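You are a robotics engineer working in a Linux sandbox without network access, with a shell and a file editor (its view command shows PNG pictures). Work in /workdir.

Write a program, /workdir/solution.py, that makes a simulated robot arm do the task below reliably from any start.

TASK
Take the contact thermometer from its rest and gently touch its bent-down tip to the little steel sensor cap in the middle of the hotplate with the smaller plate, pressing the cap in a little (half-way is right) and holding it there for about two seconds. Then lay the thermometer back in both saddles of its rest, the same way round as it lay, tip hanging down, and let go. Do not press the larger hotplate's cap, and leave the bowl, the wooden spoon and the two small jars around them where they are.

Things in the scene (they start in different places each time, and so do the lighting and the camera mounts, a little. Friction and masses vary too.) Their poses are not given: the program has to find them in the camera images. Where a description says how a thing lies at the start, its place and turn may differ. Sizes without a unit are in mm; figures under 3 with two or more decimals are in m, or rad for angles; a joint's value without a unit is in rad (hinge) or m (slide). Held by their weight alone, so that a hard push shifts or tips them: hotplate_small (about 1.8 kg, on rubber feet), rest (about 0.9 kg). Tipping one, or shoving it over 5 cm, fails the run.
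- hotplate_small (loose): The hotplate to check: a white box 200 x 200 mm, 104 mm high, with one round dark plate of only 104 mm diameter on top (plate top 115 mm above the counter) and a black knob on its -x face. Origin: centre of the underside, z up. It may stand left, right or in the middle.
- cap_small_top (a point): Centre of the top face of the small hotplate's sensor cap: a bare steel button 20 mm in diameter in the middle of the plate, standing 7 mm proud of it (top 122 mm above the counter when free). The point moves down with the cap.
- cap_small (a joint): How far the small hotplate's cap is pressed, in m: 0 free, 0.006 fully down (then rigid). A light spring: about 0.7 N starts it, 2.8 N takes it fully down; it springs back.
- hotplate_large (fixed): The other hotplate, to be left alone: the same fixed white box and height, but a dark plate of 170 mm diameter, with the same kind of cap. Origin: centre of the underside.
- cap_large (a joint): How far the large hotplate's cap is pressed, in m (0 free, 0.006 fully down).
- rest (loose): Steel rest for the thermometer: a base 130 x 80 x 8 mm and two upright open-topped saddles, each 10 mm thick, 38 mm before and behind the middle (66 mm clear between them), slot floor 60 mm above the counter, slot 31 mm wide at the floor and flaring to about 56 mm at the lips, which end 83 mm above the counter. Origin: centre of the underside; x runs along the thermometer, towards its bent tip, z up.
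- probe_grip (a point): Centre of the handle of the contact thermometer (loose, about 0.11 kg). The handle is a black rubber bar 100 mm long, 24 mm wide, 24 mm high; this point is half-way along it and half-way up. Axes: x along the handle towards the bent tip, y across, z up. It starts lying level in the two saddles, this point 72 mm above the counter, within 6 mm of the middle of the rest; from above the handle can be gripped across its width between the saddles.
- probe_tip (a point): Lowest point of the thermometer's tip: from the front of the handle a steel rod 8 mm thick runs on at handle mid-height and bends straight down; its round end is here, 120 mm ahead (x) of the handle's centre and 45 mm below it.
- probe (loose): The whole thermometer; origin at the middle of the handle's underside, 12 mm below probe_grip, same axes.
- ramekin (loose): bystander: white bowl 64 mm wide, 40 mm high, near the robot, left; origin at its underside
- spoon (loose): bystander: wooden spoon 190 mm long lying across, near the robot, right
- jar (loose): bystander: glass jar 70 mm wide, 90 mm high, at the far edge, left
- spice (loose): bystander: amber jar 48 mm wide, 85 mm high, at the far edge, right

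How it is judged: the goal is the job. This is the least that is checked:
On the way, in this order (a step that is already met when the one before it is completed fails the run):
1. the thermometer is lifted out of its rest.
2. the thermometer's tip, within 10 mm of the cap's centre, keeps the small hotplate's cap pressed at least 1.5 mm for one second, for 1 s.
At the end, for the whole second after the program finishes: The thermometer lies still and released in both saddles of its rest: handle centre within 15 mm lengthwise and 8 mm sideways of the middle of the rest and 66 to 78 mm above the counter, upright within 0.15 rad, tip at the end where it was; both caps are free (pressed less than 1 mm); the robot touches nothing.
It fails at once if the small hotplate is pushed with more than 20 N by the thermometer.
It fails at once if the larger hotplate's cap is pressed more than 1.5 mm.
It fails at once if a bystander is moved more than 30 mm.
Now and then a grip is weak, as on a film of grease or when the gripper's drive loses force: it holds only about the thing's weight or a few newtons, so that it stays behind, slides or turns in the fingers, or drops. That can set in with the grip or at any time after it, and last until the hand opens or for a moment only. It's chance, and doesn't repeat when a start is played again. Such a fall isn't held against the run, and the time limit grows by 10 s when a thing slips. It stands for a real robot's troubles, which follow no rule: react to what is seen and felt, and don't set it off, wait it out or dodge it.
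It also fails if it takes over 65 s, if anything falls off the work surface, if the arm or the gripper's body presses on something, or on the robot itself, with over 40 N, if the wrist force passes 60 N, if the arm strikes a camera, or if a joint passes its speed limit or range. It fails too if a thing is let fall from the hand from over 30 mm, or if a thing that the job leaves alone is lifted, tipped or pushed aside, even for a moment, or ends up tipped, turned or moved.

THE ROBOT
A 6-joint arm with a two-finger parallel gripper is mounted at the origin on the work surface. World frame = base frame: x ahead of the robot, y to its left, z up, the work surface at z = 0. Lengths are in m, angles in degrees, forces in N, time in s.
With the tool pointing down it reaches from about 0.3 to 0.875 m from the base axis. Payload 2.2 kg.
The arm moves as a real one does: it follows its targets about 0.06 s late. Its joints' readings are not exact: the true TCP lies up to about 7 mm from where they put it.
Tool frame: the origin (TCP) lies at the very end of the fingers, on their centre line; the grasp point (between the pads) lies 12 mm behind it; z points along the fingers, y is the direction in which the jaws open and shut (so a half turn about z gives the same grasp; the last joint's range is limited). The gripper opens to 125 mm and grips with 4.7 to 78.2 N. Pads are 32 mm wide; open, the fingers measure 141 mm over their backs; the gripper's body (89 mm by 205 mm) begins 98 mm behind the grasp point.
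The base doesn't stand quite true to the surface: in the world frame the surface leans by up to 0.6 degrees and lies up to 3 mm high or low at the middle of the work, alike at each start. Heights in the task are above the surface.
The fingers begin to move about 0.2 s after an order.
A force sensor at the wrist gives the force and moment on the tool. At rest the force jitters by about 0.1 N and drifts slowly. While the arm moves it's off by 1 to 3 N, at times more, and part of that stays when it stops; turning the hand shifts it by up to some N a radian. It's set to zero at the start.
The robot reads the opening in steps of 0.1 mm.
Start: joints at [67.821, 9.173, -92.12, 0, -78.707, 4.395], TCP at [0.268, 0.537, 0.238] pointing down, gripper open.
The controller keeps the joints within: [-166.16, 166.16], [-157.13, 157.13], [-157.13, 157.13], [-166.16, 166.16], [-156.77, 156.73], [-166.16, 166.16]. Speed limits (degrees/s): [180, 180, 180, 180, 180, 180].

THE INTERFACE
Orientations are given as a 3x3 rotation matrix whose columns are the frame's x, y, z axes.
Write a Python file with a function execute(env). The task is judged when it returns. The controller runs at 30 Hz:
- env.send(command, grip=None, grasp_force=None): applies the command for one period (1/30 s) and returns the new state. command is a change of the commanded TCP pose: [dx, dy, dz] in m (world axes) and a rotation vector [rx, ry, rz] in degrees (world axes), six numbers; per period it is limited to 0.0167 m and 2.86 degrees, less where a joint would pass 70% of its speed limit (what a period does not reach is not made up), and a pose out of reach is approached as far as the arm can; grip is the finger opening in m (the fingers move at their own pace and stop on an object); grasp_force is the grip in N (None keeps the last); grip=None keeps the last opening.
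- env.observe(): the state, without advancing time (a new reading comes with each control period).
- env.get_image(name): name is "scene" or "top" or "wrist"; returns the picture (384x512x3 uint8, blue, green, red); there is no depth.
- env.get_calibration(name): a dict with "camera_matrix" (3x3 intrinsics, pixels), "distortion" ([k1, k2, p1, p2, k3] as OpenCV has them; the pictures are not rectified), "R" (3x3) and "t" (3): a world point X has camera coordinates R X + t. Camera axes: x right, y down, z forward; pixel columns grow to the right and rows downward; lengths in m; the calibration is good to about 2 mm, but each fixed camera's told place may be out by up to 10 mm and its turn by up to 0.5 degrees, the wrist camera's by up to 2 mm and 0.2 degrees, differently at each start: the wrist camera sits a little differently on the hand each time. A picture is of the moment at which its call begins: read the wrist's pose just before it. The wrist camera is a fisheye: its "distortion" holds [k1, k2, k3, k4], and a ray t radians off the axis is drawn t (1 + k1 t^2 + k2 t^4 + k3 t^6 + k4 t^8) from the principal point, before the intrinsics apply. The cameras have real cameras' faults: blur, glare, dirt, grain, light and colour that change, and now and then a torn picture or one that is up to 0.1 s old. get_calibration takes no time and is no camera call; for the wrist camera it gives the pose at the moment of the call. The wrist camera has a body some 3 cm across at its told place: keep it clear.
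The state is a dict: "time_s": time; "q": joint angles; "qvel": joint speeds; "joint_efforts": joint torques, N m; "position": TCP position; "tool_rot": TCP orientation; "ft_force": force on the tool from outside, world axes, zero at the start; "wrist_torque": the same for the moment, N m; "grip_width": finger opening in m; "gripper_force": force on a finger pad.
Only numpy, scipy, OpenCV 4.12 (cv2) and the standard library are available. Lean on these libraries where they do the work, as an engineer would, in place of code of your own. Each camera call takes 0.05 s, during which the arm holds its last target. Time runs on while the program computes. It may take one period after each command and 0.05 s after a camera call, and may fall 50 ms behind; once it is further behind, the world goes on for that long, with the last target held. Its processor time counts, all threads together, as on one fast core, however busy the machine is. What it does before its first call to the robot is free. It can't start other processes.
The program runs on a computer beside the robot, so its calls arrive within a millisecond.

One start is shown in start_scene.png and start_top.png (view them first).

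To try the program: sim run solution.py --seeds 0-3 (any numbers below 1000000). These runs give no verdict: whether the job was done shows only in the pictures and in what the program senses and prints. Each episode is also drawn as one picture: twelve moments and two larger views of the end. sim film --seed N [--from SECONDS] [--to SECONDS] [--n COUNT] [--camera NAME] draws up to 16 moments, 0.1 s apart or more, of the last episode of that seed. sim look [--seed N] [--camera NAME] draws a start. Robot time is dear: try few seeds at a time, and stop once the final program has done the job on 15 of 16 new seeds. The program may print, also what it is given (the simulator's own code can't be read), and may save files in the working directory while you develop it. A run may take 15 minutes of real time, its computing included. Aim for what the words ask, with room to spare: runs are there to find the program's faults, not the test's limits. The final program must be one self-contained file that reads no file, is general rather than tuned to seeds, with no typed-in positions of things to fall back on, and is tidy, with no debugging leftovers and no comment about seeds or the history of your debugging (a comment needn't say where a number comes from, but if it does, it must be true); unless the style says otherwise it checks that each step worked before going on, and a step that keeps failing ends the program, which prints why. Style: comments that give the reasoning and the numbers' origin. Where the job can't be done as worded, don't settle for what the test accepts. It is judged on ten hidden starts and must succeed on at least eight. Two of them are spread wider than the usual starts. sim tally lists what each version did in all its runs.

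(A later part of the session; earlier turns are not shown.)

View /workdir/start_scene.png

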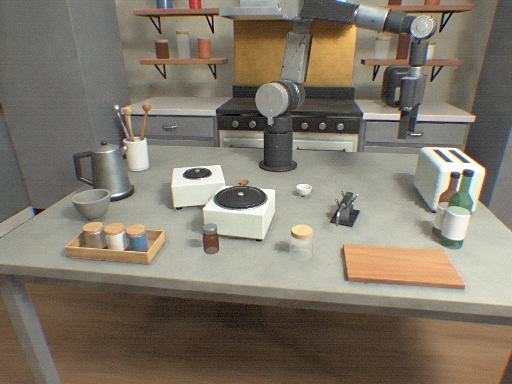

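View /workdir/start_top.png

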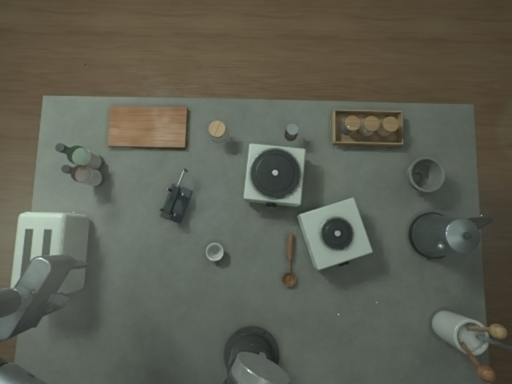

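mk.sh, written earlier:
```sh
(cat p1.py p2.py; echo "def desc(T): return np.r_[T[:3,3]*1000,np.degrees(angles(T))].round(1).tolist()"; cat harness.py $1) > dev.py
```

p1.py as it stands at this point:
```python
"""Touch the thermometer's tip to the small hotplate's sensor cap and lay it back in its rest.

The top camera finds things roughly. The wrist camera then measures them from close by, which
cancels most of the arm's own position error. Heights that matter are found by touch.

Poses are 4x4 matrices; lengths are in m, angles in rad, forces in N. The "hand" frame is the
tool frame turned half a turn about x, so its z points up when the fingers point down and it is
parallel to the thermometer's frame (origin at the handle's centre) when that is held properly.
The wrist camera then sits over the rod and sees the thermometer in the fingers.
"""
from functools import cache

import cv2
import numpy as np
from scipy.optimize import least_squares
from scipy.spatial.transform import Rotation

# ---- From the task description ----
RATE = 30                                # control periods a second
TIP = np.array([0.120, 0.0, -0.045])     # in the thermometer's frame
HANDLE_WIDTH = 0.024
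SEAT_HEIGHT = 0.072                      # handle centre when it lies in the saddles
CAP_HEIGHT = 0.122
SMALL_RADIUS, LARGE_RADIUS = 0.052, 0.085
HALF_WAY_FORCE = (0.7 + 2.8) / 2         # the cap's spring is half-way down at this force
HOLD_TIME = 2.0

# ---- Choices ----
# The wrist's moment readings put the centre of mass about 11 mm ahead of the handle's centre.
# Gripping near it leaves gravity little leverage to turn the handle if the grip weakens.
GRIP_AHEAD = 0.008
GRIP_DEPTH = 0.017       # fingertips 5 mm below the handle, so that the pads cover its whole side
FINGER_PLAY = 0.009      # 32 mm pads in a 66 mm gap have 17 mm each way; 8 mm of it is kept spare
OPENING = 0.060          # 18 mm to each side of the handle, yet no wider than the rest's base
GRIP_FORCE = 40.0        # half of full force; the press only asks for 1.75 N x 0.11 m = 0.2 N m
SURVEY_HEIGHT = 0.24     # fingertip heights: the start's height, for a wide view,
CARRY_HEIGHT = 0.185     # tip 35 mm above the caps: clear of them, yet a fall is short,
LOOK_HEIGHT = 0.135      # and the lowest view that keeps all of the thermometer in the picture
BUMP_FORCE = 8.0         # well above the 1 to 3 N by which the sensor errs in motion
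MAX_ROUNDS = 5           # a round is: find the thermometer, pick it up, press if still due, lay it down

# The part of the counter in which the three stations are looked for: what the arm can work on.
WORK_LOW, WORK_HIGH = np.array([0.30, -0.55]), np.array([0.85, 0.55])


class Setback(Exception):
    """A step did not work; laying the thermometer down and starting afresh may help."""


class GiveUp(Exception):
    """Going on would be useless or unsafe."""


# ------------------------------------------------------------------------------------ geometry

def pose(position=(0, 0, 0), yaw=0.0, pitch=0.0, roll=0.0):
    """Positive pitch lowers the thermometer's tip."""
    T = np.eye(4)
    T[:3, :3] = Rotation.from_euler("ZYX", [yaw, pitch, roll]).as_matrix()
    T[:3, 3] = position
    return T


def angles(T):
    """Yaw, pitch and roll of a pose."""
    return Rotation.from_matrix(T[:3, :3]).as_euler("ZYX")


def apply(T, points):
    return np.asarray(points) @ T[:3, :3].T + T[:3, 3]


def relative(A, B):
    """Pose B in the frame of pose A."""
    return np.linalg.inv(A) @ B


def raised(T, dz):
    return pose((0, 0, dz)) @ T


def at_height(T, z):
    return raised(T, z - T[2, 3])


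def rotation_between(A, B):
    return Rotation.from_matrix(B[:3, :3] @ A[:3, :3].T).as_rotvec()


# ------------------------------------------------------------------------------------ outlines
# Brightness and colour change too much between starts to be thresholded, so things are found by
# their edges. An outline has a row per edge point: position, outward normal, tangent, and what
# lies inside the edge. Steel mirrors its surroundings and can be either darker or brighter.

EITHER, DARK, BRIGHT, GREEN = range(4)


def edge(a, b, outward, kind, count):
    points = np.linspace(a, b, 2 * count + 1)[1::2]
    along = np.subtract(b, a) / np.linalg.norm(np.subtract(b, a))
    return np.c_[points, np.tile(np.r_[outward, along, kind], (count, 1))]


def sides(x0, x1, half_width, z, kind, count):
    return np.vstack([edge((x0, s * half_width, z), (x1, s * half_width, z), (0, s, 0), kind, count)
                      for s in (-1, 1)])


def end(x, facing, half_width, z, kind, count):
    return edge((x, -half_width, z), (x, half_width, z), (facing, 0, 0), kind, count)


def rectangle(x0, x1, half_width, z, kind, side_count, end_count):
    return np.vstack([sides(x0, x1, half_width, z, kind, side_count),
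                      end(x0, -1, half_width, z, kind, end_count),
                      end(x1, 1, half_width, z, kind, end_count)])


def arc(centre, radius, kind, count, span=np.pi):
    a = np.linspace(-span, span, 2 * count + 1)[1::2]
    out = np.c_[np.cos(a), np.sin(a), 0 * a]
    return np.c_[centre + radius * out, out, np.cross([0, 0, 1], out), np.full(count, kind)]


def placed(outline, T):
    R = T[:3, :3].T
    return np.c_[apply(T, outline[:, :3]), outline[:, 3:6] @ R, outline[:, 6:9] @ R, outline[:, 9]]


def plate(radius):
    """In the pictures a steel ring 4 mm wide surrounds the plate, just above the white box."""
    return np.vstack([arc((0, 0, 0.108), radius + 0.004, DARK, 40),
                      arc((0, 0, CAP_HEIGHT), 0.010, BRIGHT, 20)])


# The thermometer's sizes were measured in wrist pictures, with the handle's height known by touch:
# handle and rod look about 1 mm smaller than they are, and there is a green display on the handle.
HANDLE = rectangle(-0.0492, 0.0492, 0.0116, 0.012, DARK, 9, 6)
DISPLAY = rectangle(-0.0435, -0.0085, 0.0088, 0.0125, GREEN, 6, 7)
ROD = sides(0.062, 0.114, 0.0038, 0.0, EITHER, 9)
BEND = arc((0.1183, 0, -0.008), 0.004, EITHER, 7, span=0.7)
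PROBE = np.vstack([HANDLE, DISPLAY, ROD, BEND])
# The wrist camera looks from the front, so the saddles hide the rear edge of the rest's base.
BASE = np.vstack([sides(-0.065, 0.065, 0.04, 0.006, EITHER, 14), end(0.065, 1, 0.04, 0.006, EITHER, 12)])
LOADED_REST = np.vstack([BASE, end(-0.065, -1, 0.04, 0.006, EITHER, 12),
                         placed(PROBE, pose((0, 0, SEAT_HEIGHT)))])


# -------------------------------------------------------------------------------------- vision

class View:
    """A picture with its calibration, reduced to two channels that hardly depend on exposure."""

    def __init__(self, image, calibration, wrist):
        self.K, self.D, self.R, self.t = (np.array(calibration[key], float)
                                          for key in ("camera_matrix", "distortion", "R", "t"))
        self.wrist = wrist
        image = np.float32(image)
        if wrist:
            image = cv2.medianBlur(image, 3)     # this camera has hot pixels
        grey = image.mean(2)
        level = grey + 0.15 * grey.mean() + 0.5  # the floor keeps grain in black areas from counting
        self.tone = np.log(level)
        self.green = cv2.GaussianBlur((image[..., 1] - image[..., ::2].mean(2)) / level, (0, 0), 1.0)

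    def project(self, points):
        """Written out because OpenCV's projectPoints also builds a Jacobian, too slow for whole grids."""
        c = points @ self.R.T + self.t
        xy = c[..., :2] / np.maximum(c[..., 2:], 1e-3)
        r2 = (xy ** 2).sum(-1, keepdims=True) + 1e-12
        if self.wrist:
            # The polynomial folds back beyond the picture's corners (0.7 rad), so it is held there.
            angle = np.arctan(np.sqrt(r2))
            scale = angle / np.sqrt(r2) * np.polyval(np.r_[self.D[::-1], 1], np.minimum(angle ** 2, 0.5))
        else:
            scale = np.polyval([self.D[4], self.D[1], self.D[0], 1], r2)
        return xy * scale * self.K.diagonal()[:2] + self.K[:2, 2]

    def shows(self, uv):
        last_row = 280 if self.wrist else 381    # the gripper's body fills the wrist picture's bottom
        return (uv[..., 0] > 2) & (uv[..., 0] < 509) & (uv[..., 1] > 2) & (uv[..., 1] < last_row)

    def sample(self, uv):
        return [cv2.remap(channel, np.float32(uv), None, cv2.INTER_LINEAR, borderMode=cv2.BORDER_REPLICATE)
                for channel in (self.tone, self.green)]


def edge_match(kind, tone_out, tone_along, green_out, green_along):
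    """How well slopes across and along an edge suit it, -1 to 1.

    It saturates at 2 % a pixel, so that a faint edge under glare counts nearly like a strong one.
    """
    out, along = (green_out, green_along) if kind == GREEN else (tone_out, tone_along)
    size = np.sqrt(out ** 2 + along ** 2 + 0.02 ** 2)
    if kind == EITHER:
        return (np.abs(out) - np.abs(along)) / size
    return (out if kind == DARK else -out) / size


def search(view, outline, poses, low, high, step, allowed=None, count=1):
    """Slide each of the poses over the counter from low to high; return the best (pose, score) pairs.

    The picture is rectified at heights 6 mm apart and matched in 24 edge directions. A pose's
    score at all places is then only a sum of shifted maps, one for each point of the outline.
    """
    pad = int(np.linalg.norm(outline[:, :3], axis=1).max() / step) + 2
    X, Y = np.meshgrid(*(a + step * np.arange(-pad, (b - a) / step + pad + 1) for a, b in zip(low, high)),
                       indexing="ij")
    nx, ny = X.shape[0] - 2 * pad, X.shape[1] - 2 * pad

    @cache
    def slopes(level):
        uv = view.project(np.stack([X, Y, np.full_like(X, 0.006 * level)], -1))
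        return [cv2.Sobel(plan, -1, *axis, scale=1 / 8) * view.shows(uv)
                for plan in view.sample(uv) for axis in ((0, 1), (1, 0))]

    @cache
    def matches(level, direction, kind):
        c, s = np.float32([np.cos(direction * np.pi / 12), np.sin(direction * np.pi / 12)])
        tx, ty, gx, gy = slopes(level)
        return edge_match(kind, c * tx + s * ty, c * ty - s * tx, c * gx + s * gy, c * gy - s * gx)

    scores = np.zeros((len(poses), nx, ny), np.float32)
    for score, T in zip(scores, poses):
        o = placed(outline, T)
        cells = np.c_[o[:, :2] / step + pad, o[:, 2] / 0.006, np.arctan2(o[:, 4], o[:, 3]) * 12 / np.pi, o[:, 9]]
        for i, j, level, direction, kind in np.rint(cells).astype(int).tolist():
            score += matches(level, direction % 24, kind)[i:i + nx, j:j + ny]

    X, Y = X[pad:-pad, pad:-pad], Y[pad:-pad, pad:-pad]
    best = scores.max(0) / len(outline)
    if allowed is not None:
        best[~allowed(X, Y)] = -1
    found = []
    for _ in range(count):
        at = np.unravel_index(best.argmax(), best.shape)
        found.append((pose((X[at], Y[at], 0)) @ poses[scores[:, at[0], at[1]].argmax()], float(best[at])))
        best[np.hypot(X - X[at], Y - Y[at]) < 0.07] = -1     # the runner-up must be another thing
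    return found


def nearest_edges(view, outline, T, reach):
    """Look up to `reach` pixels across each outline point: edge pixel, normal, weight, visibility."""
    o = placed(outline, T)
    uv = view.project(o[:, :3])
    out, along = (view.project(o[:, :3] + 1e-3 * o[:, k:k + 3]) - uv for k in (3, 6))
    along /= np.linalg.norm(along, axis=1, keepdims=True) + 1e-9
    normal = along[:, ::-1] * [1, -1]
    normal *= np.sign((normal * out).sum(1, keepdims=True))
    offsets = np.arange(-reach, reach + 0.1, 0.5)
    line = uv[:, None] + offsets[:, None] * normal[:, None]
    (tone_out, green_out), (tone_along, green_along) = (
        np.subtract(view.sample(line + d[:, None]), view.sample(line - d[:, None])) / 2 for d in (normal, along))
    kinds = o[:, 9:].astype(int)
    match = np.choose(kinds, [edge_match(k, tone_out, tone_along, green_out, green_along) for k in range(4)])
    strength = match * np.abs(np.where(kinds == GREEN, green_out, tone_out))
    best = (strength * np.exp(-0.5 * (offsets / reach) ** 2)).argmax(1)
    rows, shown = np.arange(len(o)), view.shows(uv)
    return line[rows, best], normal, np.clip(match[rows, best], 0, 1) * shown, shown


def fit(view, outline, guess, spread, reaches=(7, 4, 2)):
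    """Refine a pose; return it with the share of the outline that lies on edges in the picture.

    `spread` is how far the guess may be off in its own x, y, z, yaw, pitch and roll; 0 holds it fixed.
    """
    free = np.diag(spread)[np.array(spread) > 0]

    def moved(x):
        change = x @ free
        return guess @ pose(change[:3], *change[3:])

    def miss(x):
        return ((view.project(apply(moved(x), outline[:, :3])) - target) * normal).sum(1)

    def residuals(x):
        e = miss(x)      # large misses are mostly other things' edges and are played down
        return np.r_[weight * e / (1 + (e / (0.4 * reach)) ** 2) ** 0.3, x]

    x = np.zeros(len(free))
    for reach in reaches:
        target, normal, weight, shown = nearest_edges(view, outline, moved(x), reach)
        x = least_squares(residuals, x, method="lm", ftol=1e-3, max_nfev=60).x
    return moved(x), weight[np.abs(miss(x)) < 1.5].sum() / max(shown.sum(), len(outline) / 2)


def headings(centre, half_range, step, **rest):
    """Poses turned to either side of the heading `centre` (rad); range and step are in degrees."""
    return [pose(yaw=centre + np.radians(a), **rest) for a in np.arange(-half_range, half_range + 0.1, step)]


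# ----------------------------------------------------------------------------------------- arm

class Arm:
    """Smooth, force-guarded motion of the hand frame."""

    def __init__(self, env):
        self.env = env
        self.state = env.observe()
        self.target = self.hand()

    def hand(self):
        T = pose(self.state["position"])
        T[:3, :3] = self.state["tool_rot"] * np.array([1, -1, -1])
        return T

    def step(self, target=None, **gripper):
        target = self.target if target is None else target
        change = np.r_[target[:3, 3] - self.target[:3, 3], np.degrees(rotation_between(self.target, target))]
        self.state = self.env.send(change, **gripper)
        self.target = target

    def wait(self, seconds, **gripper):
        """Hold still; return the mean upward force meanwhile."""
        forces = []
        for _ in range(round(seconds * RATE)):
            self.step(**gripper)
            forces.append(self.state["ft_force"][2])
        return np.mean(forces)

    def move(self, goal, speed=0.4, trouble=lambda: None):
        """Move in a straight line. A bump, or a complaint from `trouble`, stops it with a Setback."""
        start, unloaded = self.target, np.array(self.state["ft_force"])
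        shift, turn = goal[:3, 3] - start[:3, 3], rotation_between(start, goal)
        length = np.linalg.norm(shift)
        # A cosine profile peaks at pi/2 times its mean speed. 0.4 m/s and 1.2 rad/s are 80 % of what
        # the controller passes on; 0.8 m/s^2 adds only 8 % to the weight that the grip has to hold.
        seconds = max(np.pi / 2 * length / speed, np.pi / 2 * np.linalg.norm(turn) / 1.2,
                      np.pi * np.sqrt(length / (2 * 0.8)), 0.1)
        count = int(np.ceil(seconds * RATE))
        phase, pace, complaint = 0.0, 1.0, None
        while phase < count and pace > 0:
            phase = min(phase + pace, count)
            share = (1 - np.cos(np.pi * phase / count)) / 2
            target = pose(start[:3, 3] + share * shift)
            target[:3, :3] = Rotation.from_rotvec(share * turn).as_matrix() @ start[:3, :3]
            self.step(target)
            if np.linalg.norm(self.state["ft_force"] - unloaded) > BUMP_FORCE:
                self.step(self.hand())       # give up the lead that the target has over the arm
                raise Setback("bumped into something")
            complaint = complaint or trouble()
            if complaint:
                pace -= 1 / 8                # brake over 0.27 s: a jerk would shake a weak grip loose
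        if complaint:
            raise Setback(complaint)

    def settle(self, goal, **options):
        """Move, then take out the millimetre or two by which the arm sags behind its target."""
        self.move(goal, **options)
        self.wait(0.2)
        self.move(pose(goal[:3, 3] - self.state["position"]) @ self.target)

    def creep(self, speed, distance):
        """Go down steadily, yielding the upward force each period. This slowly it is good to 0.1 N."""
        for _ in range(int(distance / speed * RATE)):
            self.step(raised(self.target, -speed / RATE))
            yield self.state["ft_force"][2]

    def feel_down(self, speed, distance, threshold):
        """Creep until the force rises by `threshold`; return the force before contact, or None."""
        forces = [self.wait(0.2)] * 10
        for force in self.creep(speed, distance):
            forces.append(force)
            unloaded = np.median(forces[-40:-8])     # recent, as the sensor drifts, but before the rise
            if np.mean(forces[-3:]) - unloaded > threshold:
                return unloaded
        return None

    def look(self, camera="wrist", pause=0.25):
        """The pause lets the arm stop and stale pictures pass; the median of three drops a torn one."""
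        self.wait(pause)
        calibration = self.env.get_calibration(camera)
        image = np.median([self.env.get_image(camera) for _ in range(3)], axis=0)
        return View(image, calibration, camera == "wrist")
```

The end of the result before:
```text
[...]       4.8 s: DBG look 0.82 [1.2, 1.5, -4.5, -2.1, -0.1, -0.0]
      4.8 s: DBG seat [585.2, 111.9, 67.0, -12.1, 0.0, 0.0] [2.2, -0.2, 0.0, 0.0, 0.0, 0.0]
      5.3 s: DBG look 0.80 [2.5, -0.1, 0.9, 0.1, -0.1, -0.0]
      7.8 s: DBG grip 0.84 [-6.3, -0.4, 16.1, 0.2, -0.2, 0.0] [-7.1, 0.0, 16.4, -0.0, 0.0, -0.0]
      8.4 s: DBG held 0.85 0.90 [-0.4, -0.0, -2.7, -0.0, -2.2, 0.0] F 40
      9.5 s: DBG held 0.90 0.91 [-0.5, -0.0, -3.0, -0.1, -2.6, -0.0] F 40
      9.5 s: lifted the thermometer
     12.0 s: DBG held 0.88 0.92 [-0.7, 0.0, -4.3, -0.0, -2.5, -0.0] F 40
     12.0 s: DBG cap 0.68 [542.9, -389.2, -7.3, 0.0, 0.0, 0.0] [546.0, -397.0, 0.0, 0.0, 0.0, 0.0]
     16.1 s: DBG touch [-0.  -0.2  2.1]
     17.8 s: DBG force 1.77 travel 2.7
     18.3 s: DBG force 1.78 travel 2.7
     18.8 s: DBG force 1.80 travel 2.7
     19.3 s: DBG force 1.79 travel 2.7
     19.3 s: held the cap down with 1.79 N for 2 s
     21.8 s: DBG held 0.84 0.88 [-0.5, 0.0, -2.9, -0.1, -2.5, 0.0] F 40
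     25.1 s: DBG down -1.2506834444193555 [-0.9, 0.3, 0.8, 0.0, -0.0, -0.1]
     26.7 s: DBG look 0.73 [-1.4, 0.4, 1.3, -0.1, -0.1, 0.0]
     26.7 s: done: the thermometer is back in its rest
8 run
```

```bash
cd /workdir; mkdir -p d/n1; mv d/r_*.pkl d/n1/; cat > inj1.py <<'E'
def _execute(env):
    j=Job(env); j.find_rest(j.survey()); a=j.arm; probe=j.find_probe()
    g=probe@pose((.006,0,-GRIP_DEPTH)); a.settle(raised(g,.04)); a.settle(g,speed=.08); a.wait(.6,grip=.029); lab=[]
    for dz,p in ((0,0),(.004,0),(.008,0),(.016,0),(0,.05),(0,.1),(.006,.1),(0,.2),(.008,.3),(0,.45),(0,-.1),(0,0)):
        a.move(raised(probe,dz)@pose((.006,0,0),pitch=-p)@pose((0,0,-GRIP_DEPTH)),speed=.1); v=a.look(); lab.append((len(env.shots)-3,relative(a.hand(),probe)))
    _pk.dump(lab,open('d/lab_%.5f.pkl'%env.get_calibration('top')['t'][0],'wb'))
    a.move(raised(g,.04)); a.wait(.5,grip=OPENING)
    try: j.pick_up(probe)
    except Setback: a.move(at_height(a.target,CARRY_HEIGHT))
    c=j.small[:2,3]; above=pose((*c,CARRY_HEIGHT),np.arctan2(c[1],c[0]))@pose((-.08,-.03,0)); n=[0]
    u=0.25+0.5*(abs(c[0])*1000%1); d0=np.linalg.norm(a.target[:2,3]-above[:2,3])
    def tr():
        if np.linalg.norm(a.target[:2,3]-above[:2,3])<(.15+.7*(abs(probe[0,3])*1e4%1))*d0 and not n[0]: n[0]=1; a.step(grip=.027)
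    a.move(above,trouble=tr); a.wait(1); a.move(at_height(a.target,.3)); a.look()
E
sh mk.sh inj1.py; sim run dev.py --seeds 1-6 | grep -v DBG
```

```text
seed 1: ran (24.87 s, 0.38 s of it while the program computed)
  peaks (forces smoothed over 0.04 s; joint_speed as a share of its limit): {'wrist_N': 6.01, 'joint_speed': 0.42}
  printed:
    key 0.02732
seed 2: ran (23.65 s, 0.33 s of it while the program computed)
  peaks (forces smoothed over 0.04 s; joint_speed as a share of its limit): {'wrist_N': 9.05, 'joint_speed': 0.46}
  printed:
    key -0.01165
     21.6 s: lifted the thermometer
    Traceback (most recent call last):
      File "/workdir/dev.py", line 655, in execute
        try: _execute(e)
             ~~~~~~~~^^^
      File "/workdir/dev.py", line 671, in _execute
        a.move(above,trouble=tr); a.wait(1); a.move(at_height(a.target,.3)); a.look()
        ~~~~~~^^^^^^^^^^^^^^^^^^
      File "/workdir/dev.py", line 340, in move
        raise Setback("bumped into something")
    program.Setback: bumped into something
seed 3: ran (21.88 s, 0.4 s of it while the program computed)
  peaks (forces smoothed over 0.04 s; joint_speed as a share of its limit): {'wrist_N': 7.8, 'joint_speed': 0.59}
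  printed:
    key 0.00630
     19.8 s: lifted the thermometer
    Traceback (most recent call last):
      File "/workdir/dev.py", line 655, in execute
        try: _execute(e)
             ~~~~~~~~^^^
      File "/workdir/dev.py", line 671, in _execute
        a.move(above,trouble=tr); a.wait(1); a.move(at_height(a.target,.3)); a.look()
        ~~~~~~^^^^^^^^^^^^^^^^^^
      File "/workdir/dev.py", line 340, in move
        raise Setback("bumped into something")
    program.Setback: bumped into something
seed 4: ran (13.61 s, 0.33 s of it while the program computed)
  peaks (forces smoothed over 0.04 s; joint_speed as a share of its limit): {'wrist_N': 9.7, 'joint_speed': 0.31}
  printed:
    key 0.01239
    Traceback (most recent call last):
      File "/workdir/dev.py", line 655, in execute
        try: _execute(e)
             ~~~~~~~~^^^
      File "/workdir/dev.py", line 662, in _execute
        a.move(raised(probe,dz)@pose((.006,0,0),pitch=-p)@pose((0,0,-GRIP_DEPTH)),speed=.1); v=a.look(); lab.append((len(env.shots)-3,relative(a.hand(),probe)))
        ~~~~~~^^^^^^^^^^^^^^^^^^^^^^^^^^^^^^^^^^^^^^^^^^^^^^^^^^^^^^^^^^^^^^^^^^^^^^^^^^^^^
      File "/workdir/dev.py", line 340, in move
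        raise Setback("bumped into something")
    program.Setback: bumped into something
seed 5: ran (16.22 s, 0.3 s of it while the program computed)
  peaks (forces smoothed over 0.04 s; joint_speed as a share of its limit): {'wrist_N': 16.59, 'joint_speed': 0.55}
  printed:
    key 0.00883
    Traceback (most recent call last):
      File "/workdir/dev.py", line 655, in execute
        try: _execute(e)
             ~~~~~~~~^^^
      File "/workdir/dev.py", line 662, in _execute
        a.move(raised(probe,dz)@pose((.006,0,0),pitch=-p)@pose((0,0,-GRIP_DEPTH)),speed=.1); v=a.look(); lab.append((len(env.shots)-3,relative(a.hand(),probe)))
        ~~~~~~^^^^^^^^^^^^^^^^^^^^^^^^^^^^^^^^^^^^^^^^^^^^^^^^^^^^^^^^^^^^^^^^^^^^^^^^^^^^^
      File "/workdir/dev.py", line 340, in move
        raise Setback("bumped into something")
    program.Setback: bumped into something
seed 6: ran (23.45 s, 0.4 s of it while the program computed)
  peaks (forces smoothed over 0.04 s; joint_speed as a share of its limit): {'wrist_N': 6.85, 'joint_speed': 0.51}
  printed:
    key -0.01618
    Traceback (most recent call last):
      File "/workdir/dev.py", line 655, in execute
        try: _execute(e)
             ~~~~~~~~^^^
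      File "/workdir/dev.py", line 671, in _execute
        a.move(above,trouble=tr); a.wait(1); a.move(at_height(a.target,.3)); a.look()
        ~~~~~~^^^^^^^^^^^^^^^^^^
      File "/workdir/dev.py", line 340, in move
        raise Setback("bumped into something")
    program.Setback: bumped into something
seed 1 drawn, picture: /workdir/pics/film_38_1.png
seed 2 drawn, picture: /workdir/pics/film_38_2.png
seed 3 drawn, picture: /workdir/pics/film_38_3.png
seed 4 drawn, picture: /workdir/pics/film_38_4.png
seed 5 drawn, picture: /workdir/pics/film_38_5.png
seed 6 drawn, picture: /workdir/pics/film_38_6.png
6 run
```

```bash
cd /workdir; python3 -c "
import cv2,numpy as np
cv2.imwrite('pics/a.png',np.vstack([cv2.imread(f'pics/film_38_{k}.png')[675:] for k in (1,2,3,6)]))"
```

View /workdir/pics/a.png

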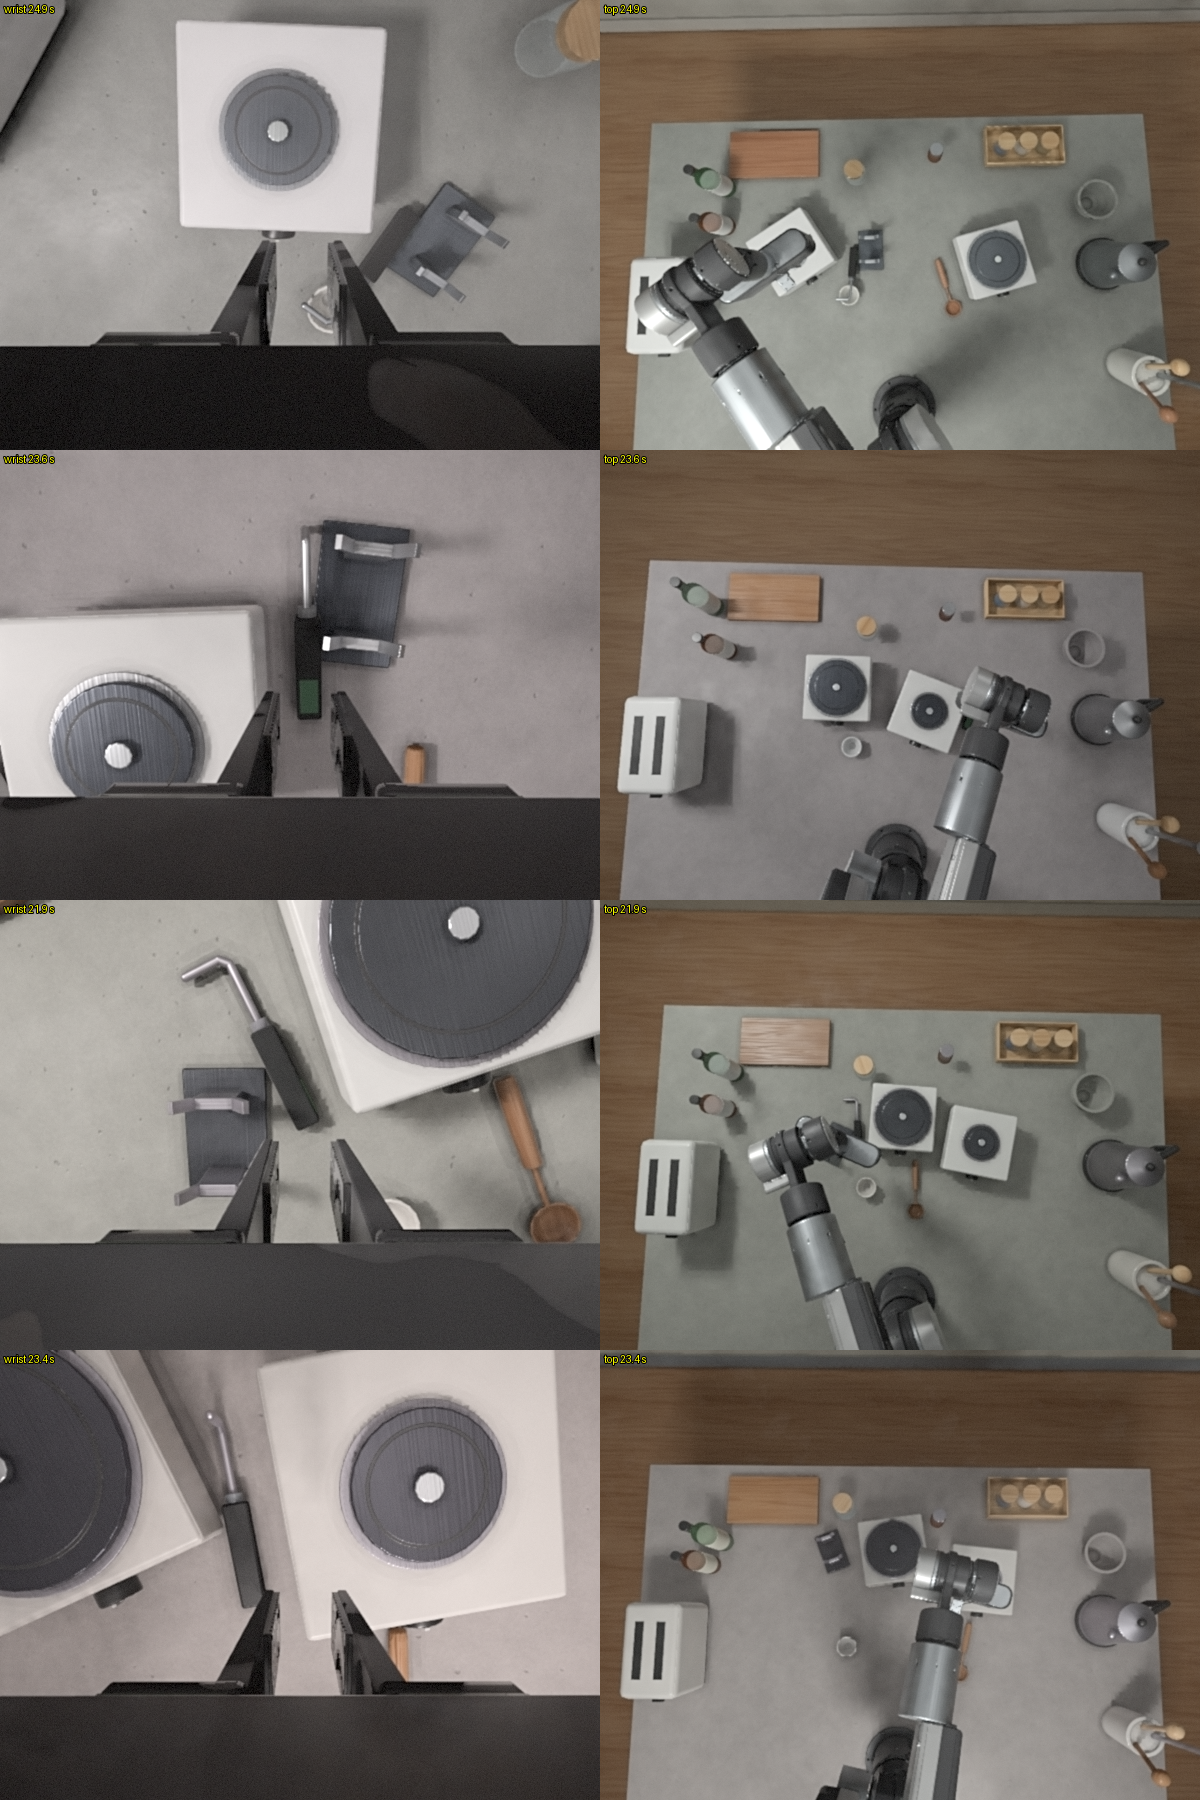

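```bash
cd /workdir; mkdir -p d/n2; mv d/r_*.pkl d/lab* d/n2/; cat > m.py <<'E'
from p1 import *
exec(open('common.py').read())
def hand(s):
    T=pose(s['position']);T[:3,:3]=s['tool_rot']*[1,-1,-1];return T
def mk(S,i):
    im=np.median([s['im'] for s in S[i:i+3]],0); v=View(im,S[i]['c'],True); v.im=im; return v
rows=[]
for f in sorted(glob.glob('d/n1/r_*')):
    L,S=pickle.load(open(f,'rb')); r=[]
    for i in (12,15,18,21):
        v=mk(S,i); im=(255*np.clip(v.im/np.percentile(v.im,98),0,1)**.6).astype(np.uint8)
        r.append(cv2.resize(np.vstack([im[:50,225:285],im[140:175,225:285],im[255:290,225:285]]),None,fx=3.5,fy=3.5,interpolation=cv2.INTER_CUBIC))
    rows.append(np.hstack(r))
cv2.imwrite('pics/a.png',np.vstack([np.hstack(rows[i:i+2]) for i in (0,2,4,6)]))
rows=[]
for f in sorted(glob.glob('d/n2/lab_*'))[::3]:
    L,S=pickle.load(open(f.replace('lab_','r_'),'rb')); r=[]
    for i,G in pickle.load(open(f,'rb')):
        v=mk(S,i); im=(255*np.clip(v.im/np.percentile(v.im,98),0,1)**.6).astype(np.uint8); im=cv2.resize(im,None,fx=2,fy=2)
        for u in v.project(apply(hand(S[i]['s'])@G,PROBE[:,:3])): cv2.circle(im,tuple(np.int32(u*2+1)),1,(0,0,255),-1)
        r.append(im[:600,440:580])
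    rows.append(np.hstack(r))
cv2.imwrite('pics/b.png',np.vstack(rows))
E
python3 m.py
```

View /workdir/pics/a.png

View /workdir/pics/b.png

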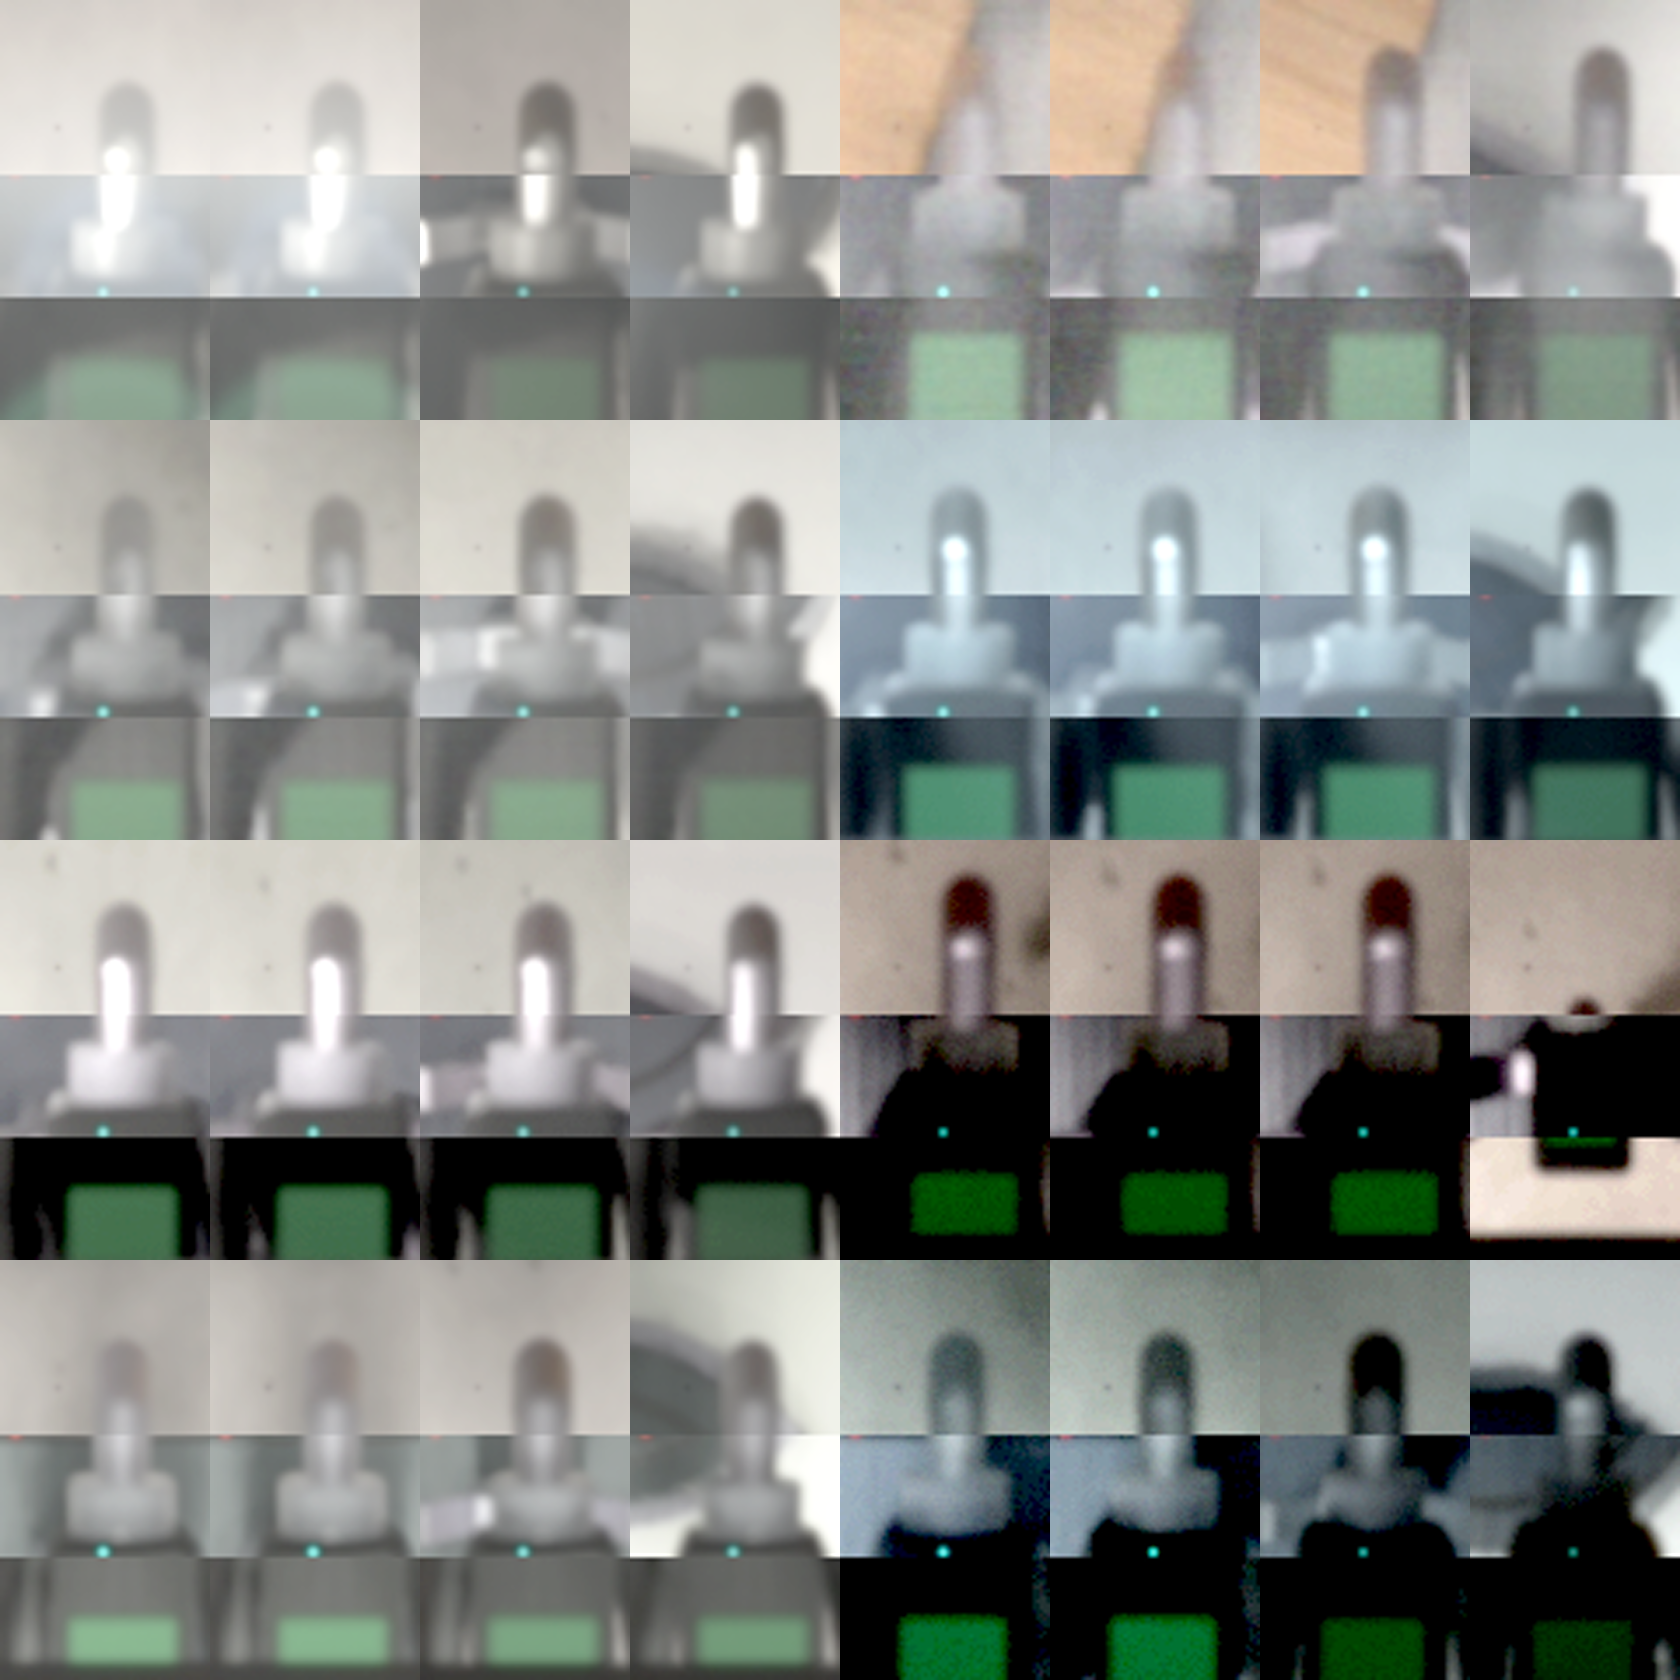

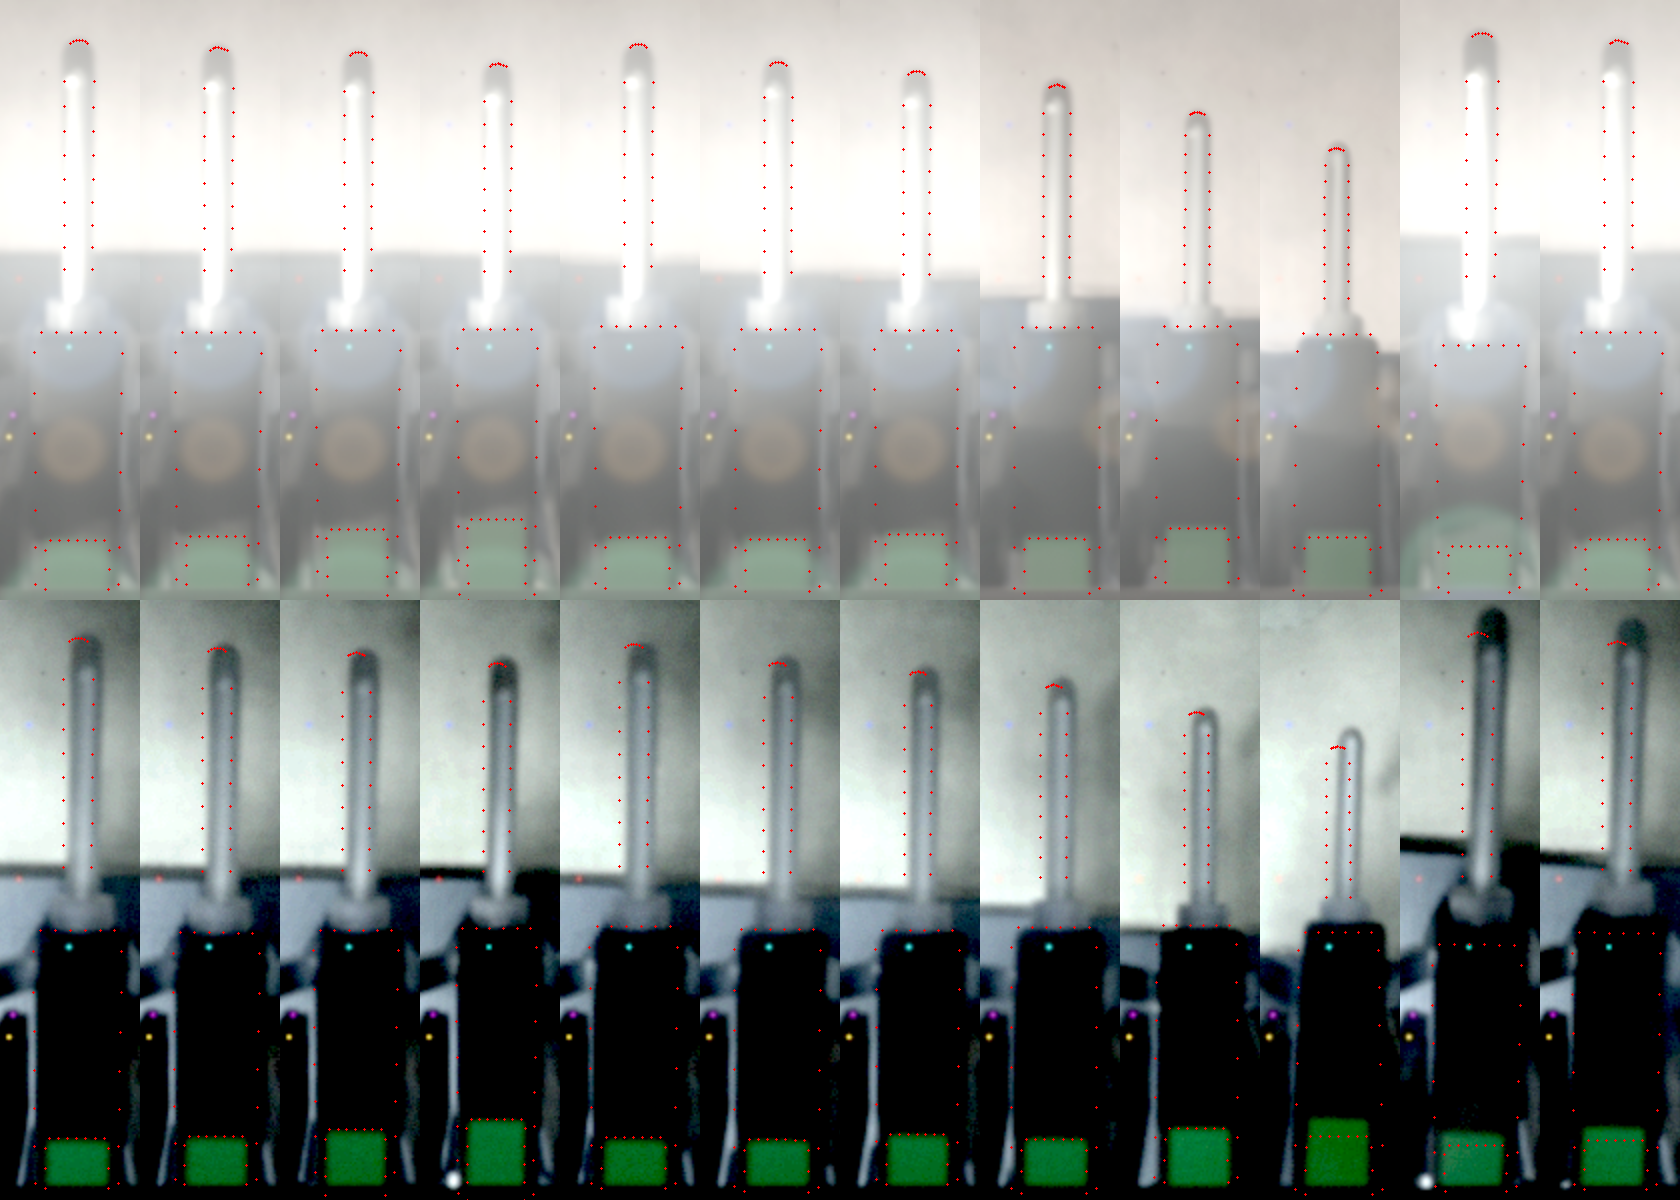

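```bash
cd /workdir; python3 - <<'E'
s=open('p1.py').read()
a=s.index("ROD = sides"); b=s.index("# The wrist camera looks from the front")
s=s[:a]+'''# The rod's crown mirrors the ceiling and is bright; its flanks and its bend are dark.
ROD = sides(0.062, 0.110, 0.0024, 0.003, BRIGHT, 9)
BEND = arc((0.1183, 0, -0.008), 0.004, DARK, 9, span=1.4)
PROBE = np.vstack([HANDLE, DISPLAY, ROD, BEND])
# Sliding and turning between the pads only show in the edges that run across the thermometer.
CROSS_EDGES = np.vstack([BEND, end(0.0492, 1, 0.010, 0.012, DARK, 5), end(-0.0085, 1, 0.008, 0.0125, GREEN, 9)])
'''+s[b:]
open('p1.py','w').write(s)
E
cat > m.py <<'E'
from p1 import *
exec(open('common.py').read())
def hand(s):
    T=pose(s['position']);T[:3,:3]=s['tool_rot']*[1,-1,-1];return T
def mk(S,i):
    im=np.median([s['im'] for s in S[i:i+3]],0); v=View(im,S[i]['c'],True); v.im=im; return v
D=[pickle.load(open(f,'rb')) for f in sorted(glob.glob('d/s1_*'))]
def W(s,w=True): return View(np.median(s['im'],0),s['c'],w)
for d in D:
    c,y=d['r'][:2]; o=[]
    print([round(s,2) for T,s in search(W(d['top'],False),LOADED_REST,headings(0,90,5),WORK_LOW,WORK_HIGH-.04,.003,count=2)],[round(s,2) for T,s in search(W(d['r1']),LOADED_REST,headings(0,90,5),c-.2,c+.2,.003,count=2)],end=' ')
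    for k in ('r2','r3'):
        v=W(d[k]);(T,s),=search(v,PROBE,headings(y,10,2,position=(0,0,.07)),c-.03,c+.03,.0015)
        T,q=fit(v,PROBE,T,[.005,.005,.005,.05,0.01,0]); print(desc(T)[:5],round(q,2),end=' ')
    print()
def slip(view,hand,held):
    _, old = fit(view, CROSS_EDGES, hand @ held, [0.0005, 0, 0.001, 0, 0.01, 0], (3, 2))
    guesses = [raised(held, -sunk) @ pose(pitch=turned) for sunk in (0,0.009,0.018) for turned in (0,.1,.2,.3,.4,.5,.6)]
    probe, q = max((fit(view, CROSS_EDGES, hand @ g, [0.001, 0, 0.005, 0, 0.05, 0],(5,2)) for g in guesses), key=lambda r: r[1])
    return old,q,relative(hand,probe)
def ref(v,H,G):
    T,q=fit(v,PROBE,H@G,[0.001, 0.002, 0.001, 0.01, 0.005, 0])
    T,q=fit(v,CROSS_EDGES,T,[0.001, 0, 0.002, 0, 0.015, 0],(4,2)); return relative(H,T)
for f in sorted(glob.glob('d/n1/r_*')):
    L,S=pickle.load(open(f,'rb')); G=None; last=None
    for i in range(12,len(S),3):
        s=S[i]['s']
        if s['grip_width']>.03: G=None; continue
        v=mk(S,i);H=hand(s)
        if G is None:
            pv=mk(S,i-3);PH=hand(S[i-3]['s']);c=PH[:2,3];(T,_),=search(pv,PROBE,headings(angles(PH)[0],10,2,position=(0,0,.068)),c-.03,c+.03,.0015);T,q=fit(pv,PROBE,T,[.005,.005,.005,.05,0.01,0])
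            G0=pose(relative(H,T)[:3,3]*[1,0,1]);G=ref(v,H,G0); print('\n',f,desc(relative(G0,G))); continue
        t=time.time();o,q,G2=slip(v,H,G); print('(%.2f %.2f'%(o,q),desc(relative(G,G2))[[0,2,4]],end=') ')
print(time.time()-t)
for f in sorted(glob.glob('d/n2/lab_*')):
    L,S=pickle.load(open(f.replace('lab_','r_'),'rb')); G=None; print(f)
    for i,Gt in pickle.load(open(f,'rb'))[:10]:
        v=mk(S,i);H=hand(S[i]['s'])
        if G is None: G=ref(v,H,Gt); G0=Gt; continue
        o,q,G2=slip(v,H,G); print('%.2f %.2f'%(o,q),desc(relative(G,G2))[[0,2,4]],desc(relative(G0,Gt))[[0,2,4]])
E
python3 m.py
```

```text
[0.56, 0.3] [0.6, 0.22] [ 484.5 -299.6   69.8  -26.9    0.1] 0.78 [ 484.5 -299.6   69.   -27.     0. ] 0.78 
[0.5, 0.3] [0.62, 0.28] [657.3 222.6  69.1  21.2   0.1] 0.84 [657.2 222.4  68.6  21.2  -0.1] 0.83 
[0.45, 0.3] [0.55, 0.25] [481.7  72.6  67.2 -27.5  -0. ] 0.86 [481.5  72.3  68.5 -27.5   0. ] 0.87 
[0.62, 0.35] [0.64, 0.23] [587.7 111.6  67.8 -11.5  -0.1] 0.85 [587.8 111.6  68.2 -11.6  -0.1] 0.86 
[0.68, 0.33] [0.73, 0.27] [484.6 239.5  67.2 -20.   -0.2] 0.94 [484.8 239.1  66.4 -20.   -0.2] 0.94 
[0.55, 0.32] [0.63, 0.31] [430.4 405.6  63.3 -14.6   0.2] 0.83 [430.6 405.2  63.7 -14.5   0.3] 0.83 
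[0.63, 0.29] [0.76, 0.2] [ 567.4 -246.    67.7   -0.3    0. ] 0.91 [ 567.5 -246.3   67.7   -0.3    0.1] 0.89 
[0.67, 0.3] [0.63, 0.33] [496.1 102.6  66.4   3.2  -0.1] 0.85 [496.3 102.4  67.2   3.1   0.1] 0.86 

 d/n1/r_-0.01165.pkl [ 0.6 -0.6 -0.4  0.  -0.3  0. ]
(0.85 0.85 [-0.1  0.3 -0.2]) (0.90 0.89 [-0.2 -0.  -0.3]) (0.88 0.86 [-0.4  0.1  1. ]) (0.87 0.87 [-0.2 -0.5 -0.4]) 
 d/n1/r_-0.01618.pkl [ 0.4 -1.6 -0.6  0.1 -0.3  0. ]
(0.83 0.78 [-0.2 -0.5 -0. ]) (0.91 0.91 [0.1 0.1 0.2]) (0.83 0.80 [0.3 1.5 1.2]) (0.92 0.92 [ 0.1 -0.2 -0.3]) 
 d/n1/r_0.00178.pkl [ 0.5 -1.4  1.9  0.1 -0.2  0. ]
(0.93 0.93 [ 0.1 -0.2  0.1]) (0.95 0.95 [ 0.1 -0.2  0.1]) (0.94 0.94 [-0.  -1.1  0.2]) (0.95 0.91 [ 0.2 -0.   0.3]) 
 d/n1/r_0.00251.pkl [ 0.7 -0.5 -1.4  0.2 -1.   0. ]
(0.97 0.97 [-0.4 -2.6 -1.4]) (0.97 0.97 [-0.2 -1.2 -1.1]) (0.98 0.98 [-0.5 -2.6 -1.2]) (0.93 0.97 [-0.3 -1.5 -1.3]) 
 d/n1/r_0.00630.pkl [ 0.8 -0.5 -0.9  0.1 -1.1 -0. ]
(0.98 0.98 [-0.3 -1.  -0.8]) (0.98 0.98 [-0.3 -1.1 -1.1]) (0.98 0.98 [-0.3 -1.4 -0.4]) (0.98 0.98 [-0.4 -2.2 -1.4]) 
 d/n1/r_0.00883.pkl [ 0.3 -1.3  2.5 -0.  -0.  -0. ]
(0.77 0.77 [1.1 4.8 5.9]) (0.76 0.89 [1.3 3.8 3. ]) 
 d/n1/r_0.00883.pkl [ 0.1 -1.5  2.2  0.1 -0.3  0. ]
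(0.77 0.86 [2.3 7.1 7.2]) (0.77 0.84 [1.6 4.  3.3]) (0.77 0.76 [1.1 2.8 2.1]) (0.76 0.84 [1.1 3.9 4.6]) 
 d/n1/r_0.00883.pkl [ 0.2 -1.2  1.7 -0.  -0.1 -0. ]
(0.77 0.77 [ 1.5  9.2 15.9]) (0.77 0.80 [2.2 7.7 6.9]) 
 d/n1/r_0.00883.pkl [ 0.5 -1.1  2.2 -0.1  0.4  0. ]
(0.77 0.81 [1.4 5.4 6.4]) (0.80 0.84 [0.6 1.1 1.1]) (0.78 0.84 [0.1 4.2 1.9]) (0.76 0.84 [0.7 3.3 1.5]) 
 d/n1/r_0.01239.pkl [-0.1 -0.7 -1.   0.  -0.8  0. ]
(0.94 0.94 [-0.3 -0.7 -0.7]) (0.97 0.97 [ 0.  -0.  -0.1]) (0.97 0.97 [-0.1 -0.1  0.2]) (0.97 0.97 [ 0.  -0.1 -0.3]) 
 d/n1/r_0.02732.pkl [-0.   0.1  1.   0.1 -0.2  0. ]
(0.90 0.91 [0.2 1.2 2.3]) (0.81 0.97 [0.8 3.5 2.2]) (0.76 0.80 [0.7 5.1 4.6]) (0.81 0.96 [0.8 3.5 2.2]) 0.0899362564086914
d/n2/lab_-0.01165.pkl
0.83 0.83 [-0.5 -4.4 -0.4] [-0.7 -4.1  0. ]
0.40 0.82 [-0.5 -8.3  0.1] [-0.7 -8.5  0. ]
0.20 0.82 [ -1.3 -17.2  -0.2] [ -1.4 -17.1   0.1]
0.84 0.84 [ 0.1 -1.5  1.1] [0.8 1.1 2.7]
0.50 0.85 [-1.1 -2.8  3.8] [-0.8  0.   5.8]
0.39 0.84 [-1.8 -7.3  5.2] [-1.8 -5.8  5.8]
0.52 0.88 [-1.7 -1.8  9.9] [-1.5  0.5 11.5]
0.16 0.83 [ -3.3 -10.3  15.3] [-2.3 -5.3 17.1]
0.33 0.80 [-4.6 -5.5 23.3] [-3.6  2.1 26.1]
d/n2/lab_-0.01618.pkl
0.75 0.80 [-0.1 -3.  -0.1] [-0.5 -3.8 -0. ]
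0.42 0.75 [ 0.3 -7.2 -1.2] [-0.5 -8.5  0. ]
0.37 0.80 [ -0.7 -14.6   1.1] [ -1.  -17.1   0.1]
0.72 0.79 [ 0.8 -1.2  0.7] [0.8 1.  2.7]
0.73 0.78 [0.4 0.1 1.7] [-0.8 -0.1  5.8]
0.57 0.75 [-1.  -4.8  6.6] [-1.5 -5.7  5.8]
0.57 0.69 [-1.2 -3.4  8.6] [-1.5  0.2 11.5]
0.26 0.71 [-2.1 -7.9 14.9] [-2.3 -5.4 17.1]
0.08 0.72 [-0.8 -9.9 21.8] [-3.7  1.8 26.1]
d/n2/lab_0.00630.pkl
0.97 0.98 [-1.5 -6.2 -1.2] [-1. -4.  0.]
0.15 0.98 [ -1.7 -10.7  -1.3] [-1.2 -8.6  0. ]
0.26 0.97 [ -1.8 -18.   -0.8] [ -1.6 -17.1   0.1]
0.98 0.98 [-0.9 -1.6  1. ] [-0.   1.1  2.8]
0.65 0.97 [-1.8 -4.3  3.1] [-0.9 -0.3  5.8]
0.58 0.97 [-2.6 -7.9  4.2] [-1.7 -5.5  5.8]
0.61 0.97 [-2.7 -6.   7.5] [-1.3  0.5 11.5]
0.23 0.97 [-4.1 -9.6 15.3] [-2.9 -5.4 17.2]
0.26 0.78 [ -4.1 -13.2  20.3] [-0.8  2.8 25.8]
d/n2/lab_0.02732.pkl
0.97 0.98 [-0.9 -3.4  0.8] [-1.2 -4.3  0.1]
0.50 0.98 [ -1.1 -10.7  -0.2] [-1.2 -8.7  0.1]
0.30 0.89 [ -1.  -15.6   1.5] [ -1.8 -17.3   0.1]
0.93 0.97 [-0.4  0.3  2.7] [0.3 0.9 2.8]
0.72 0.98 [-1.7 -3.   3.4] [-1.3 -0.1  5.8]
0.61 0.98 [-2.3 -6.5  4.6] [-2.3 -6.   5.8]
0.62 0.98 [-2.3 -3.   9.3] [-1.9  0.4 11.6]
0.25 0.98 [-3.3 -9.1 15.6] [-2.6 -5.6 17.2]
0.21 0.80 [-0.6 -0.3 30.9] [-3.6  2.  26.1]
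```

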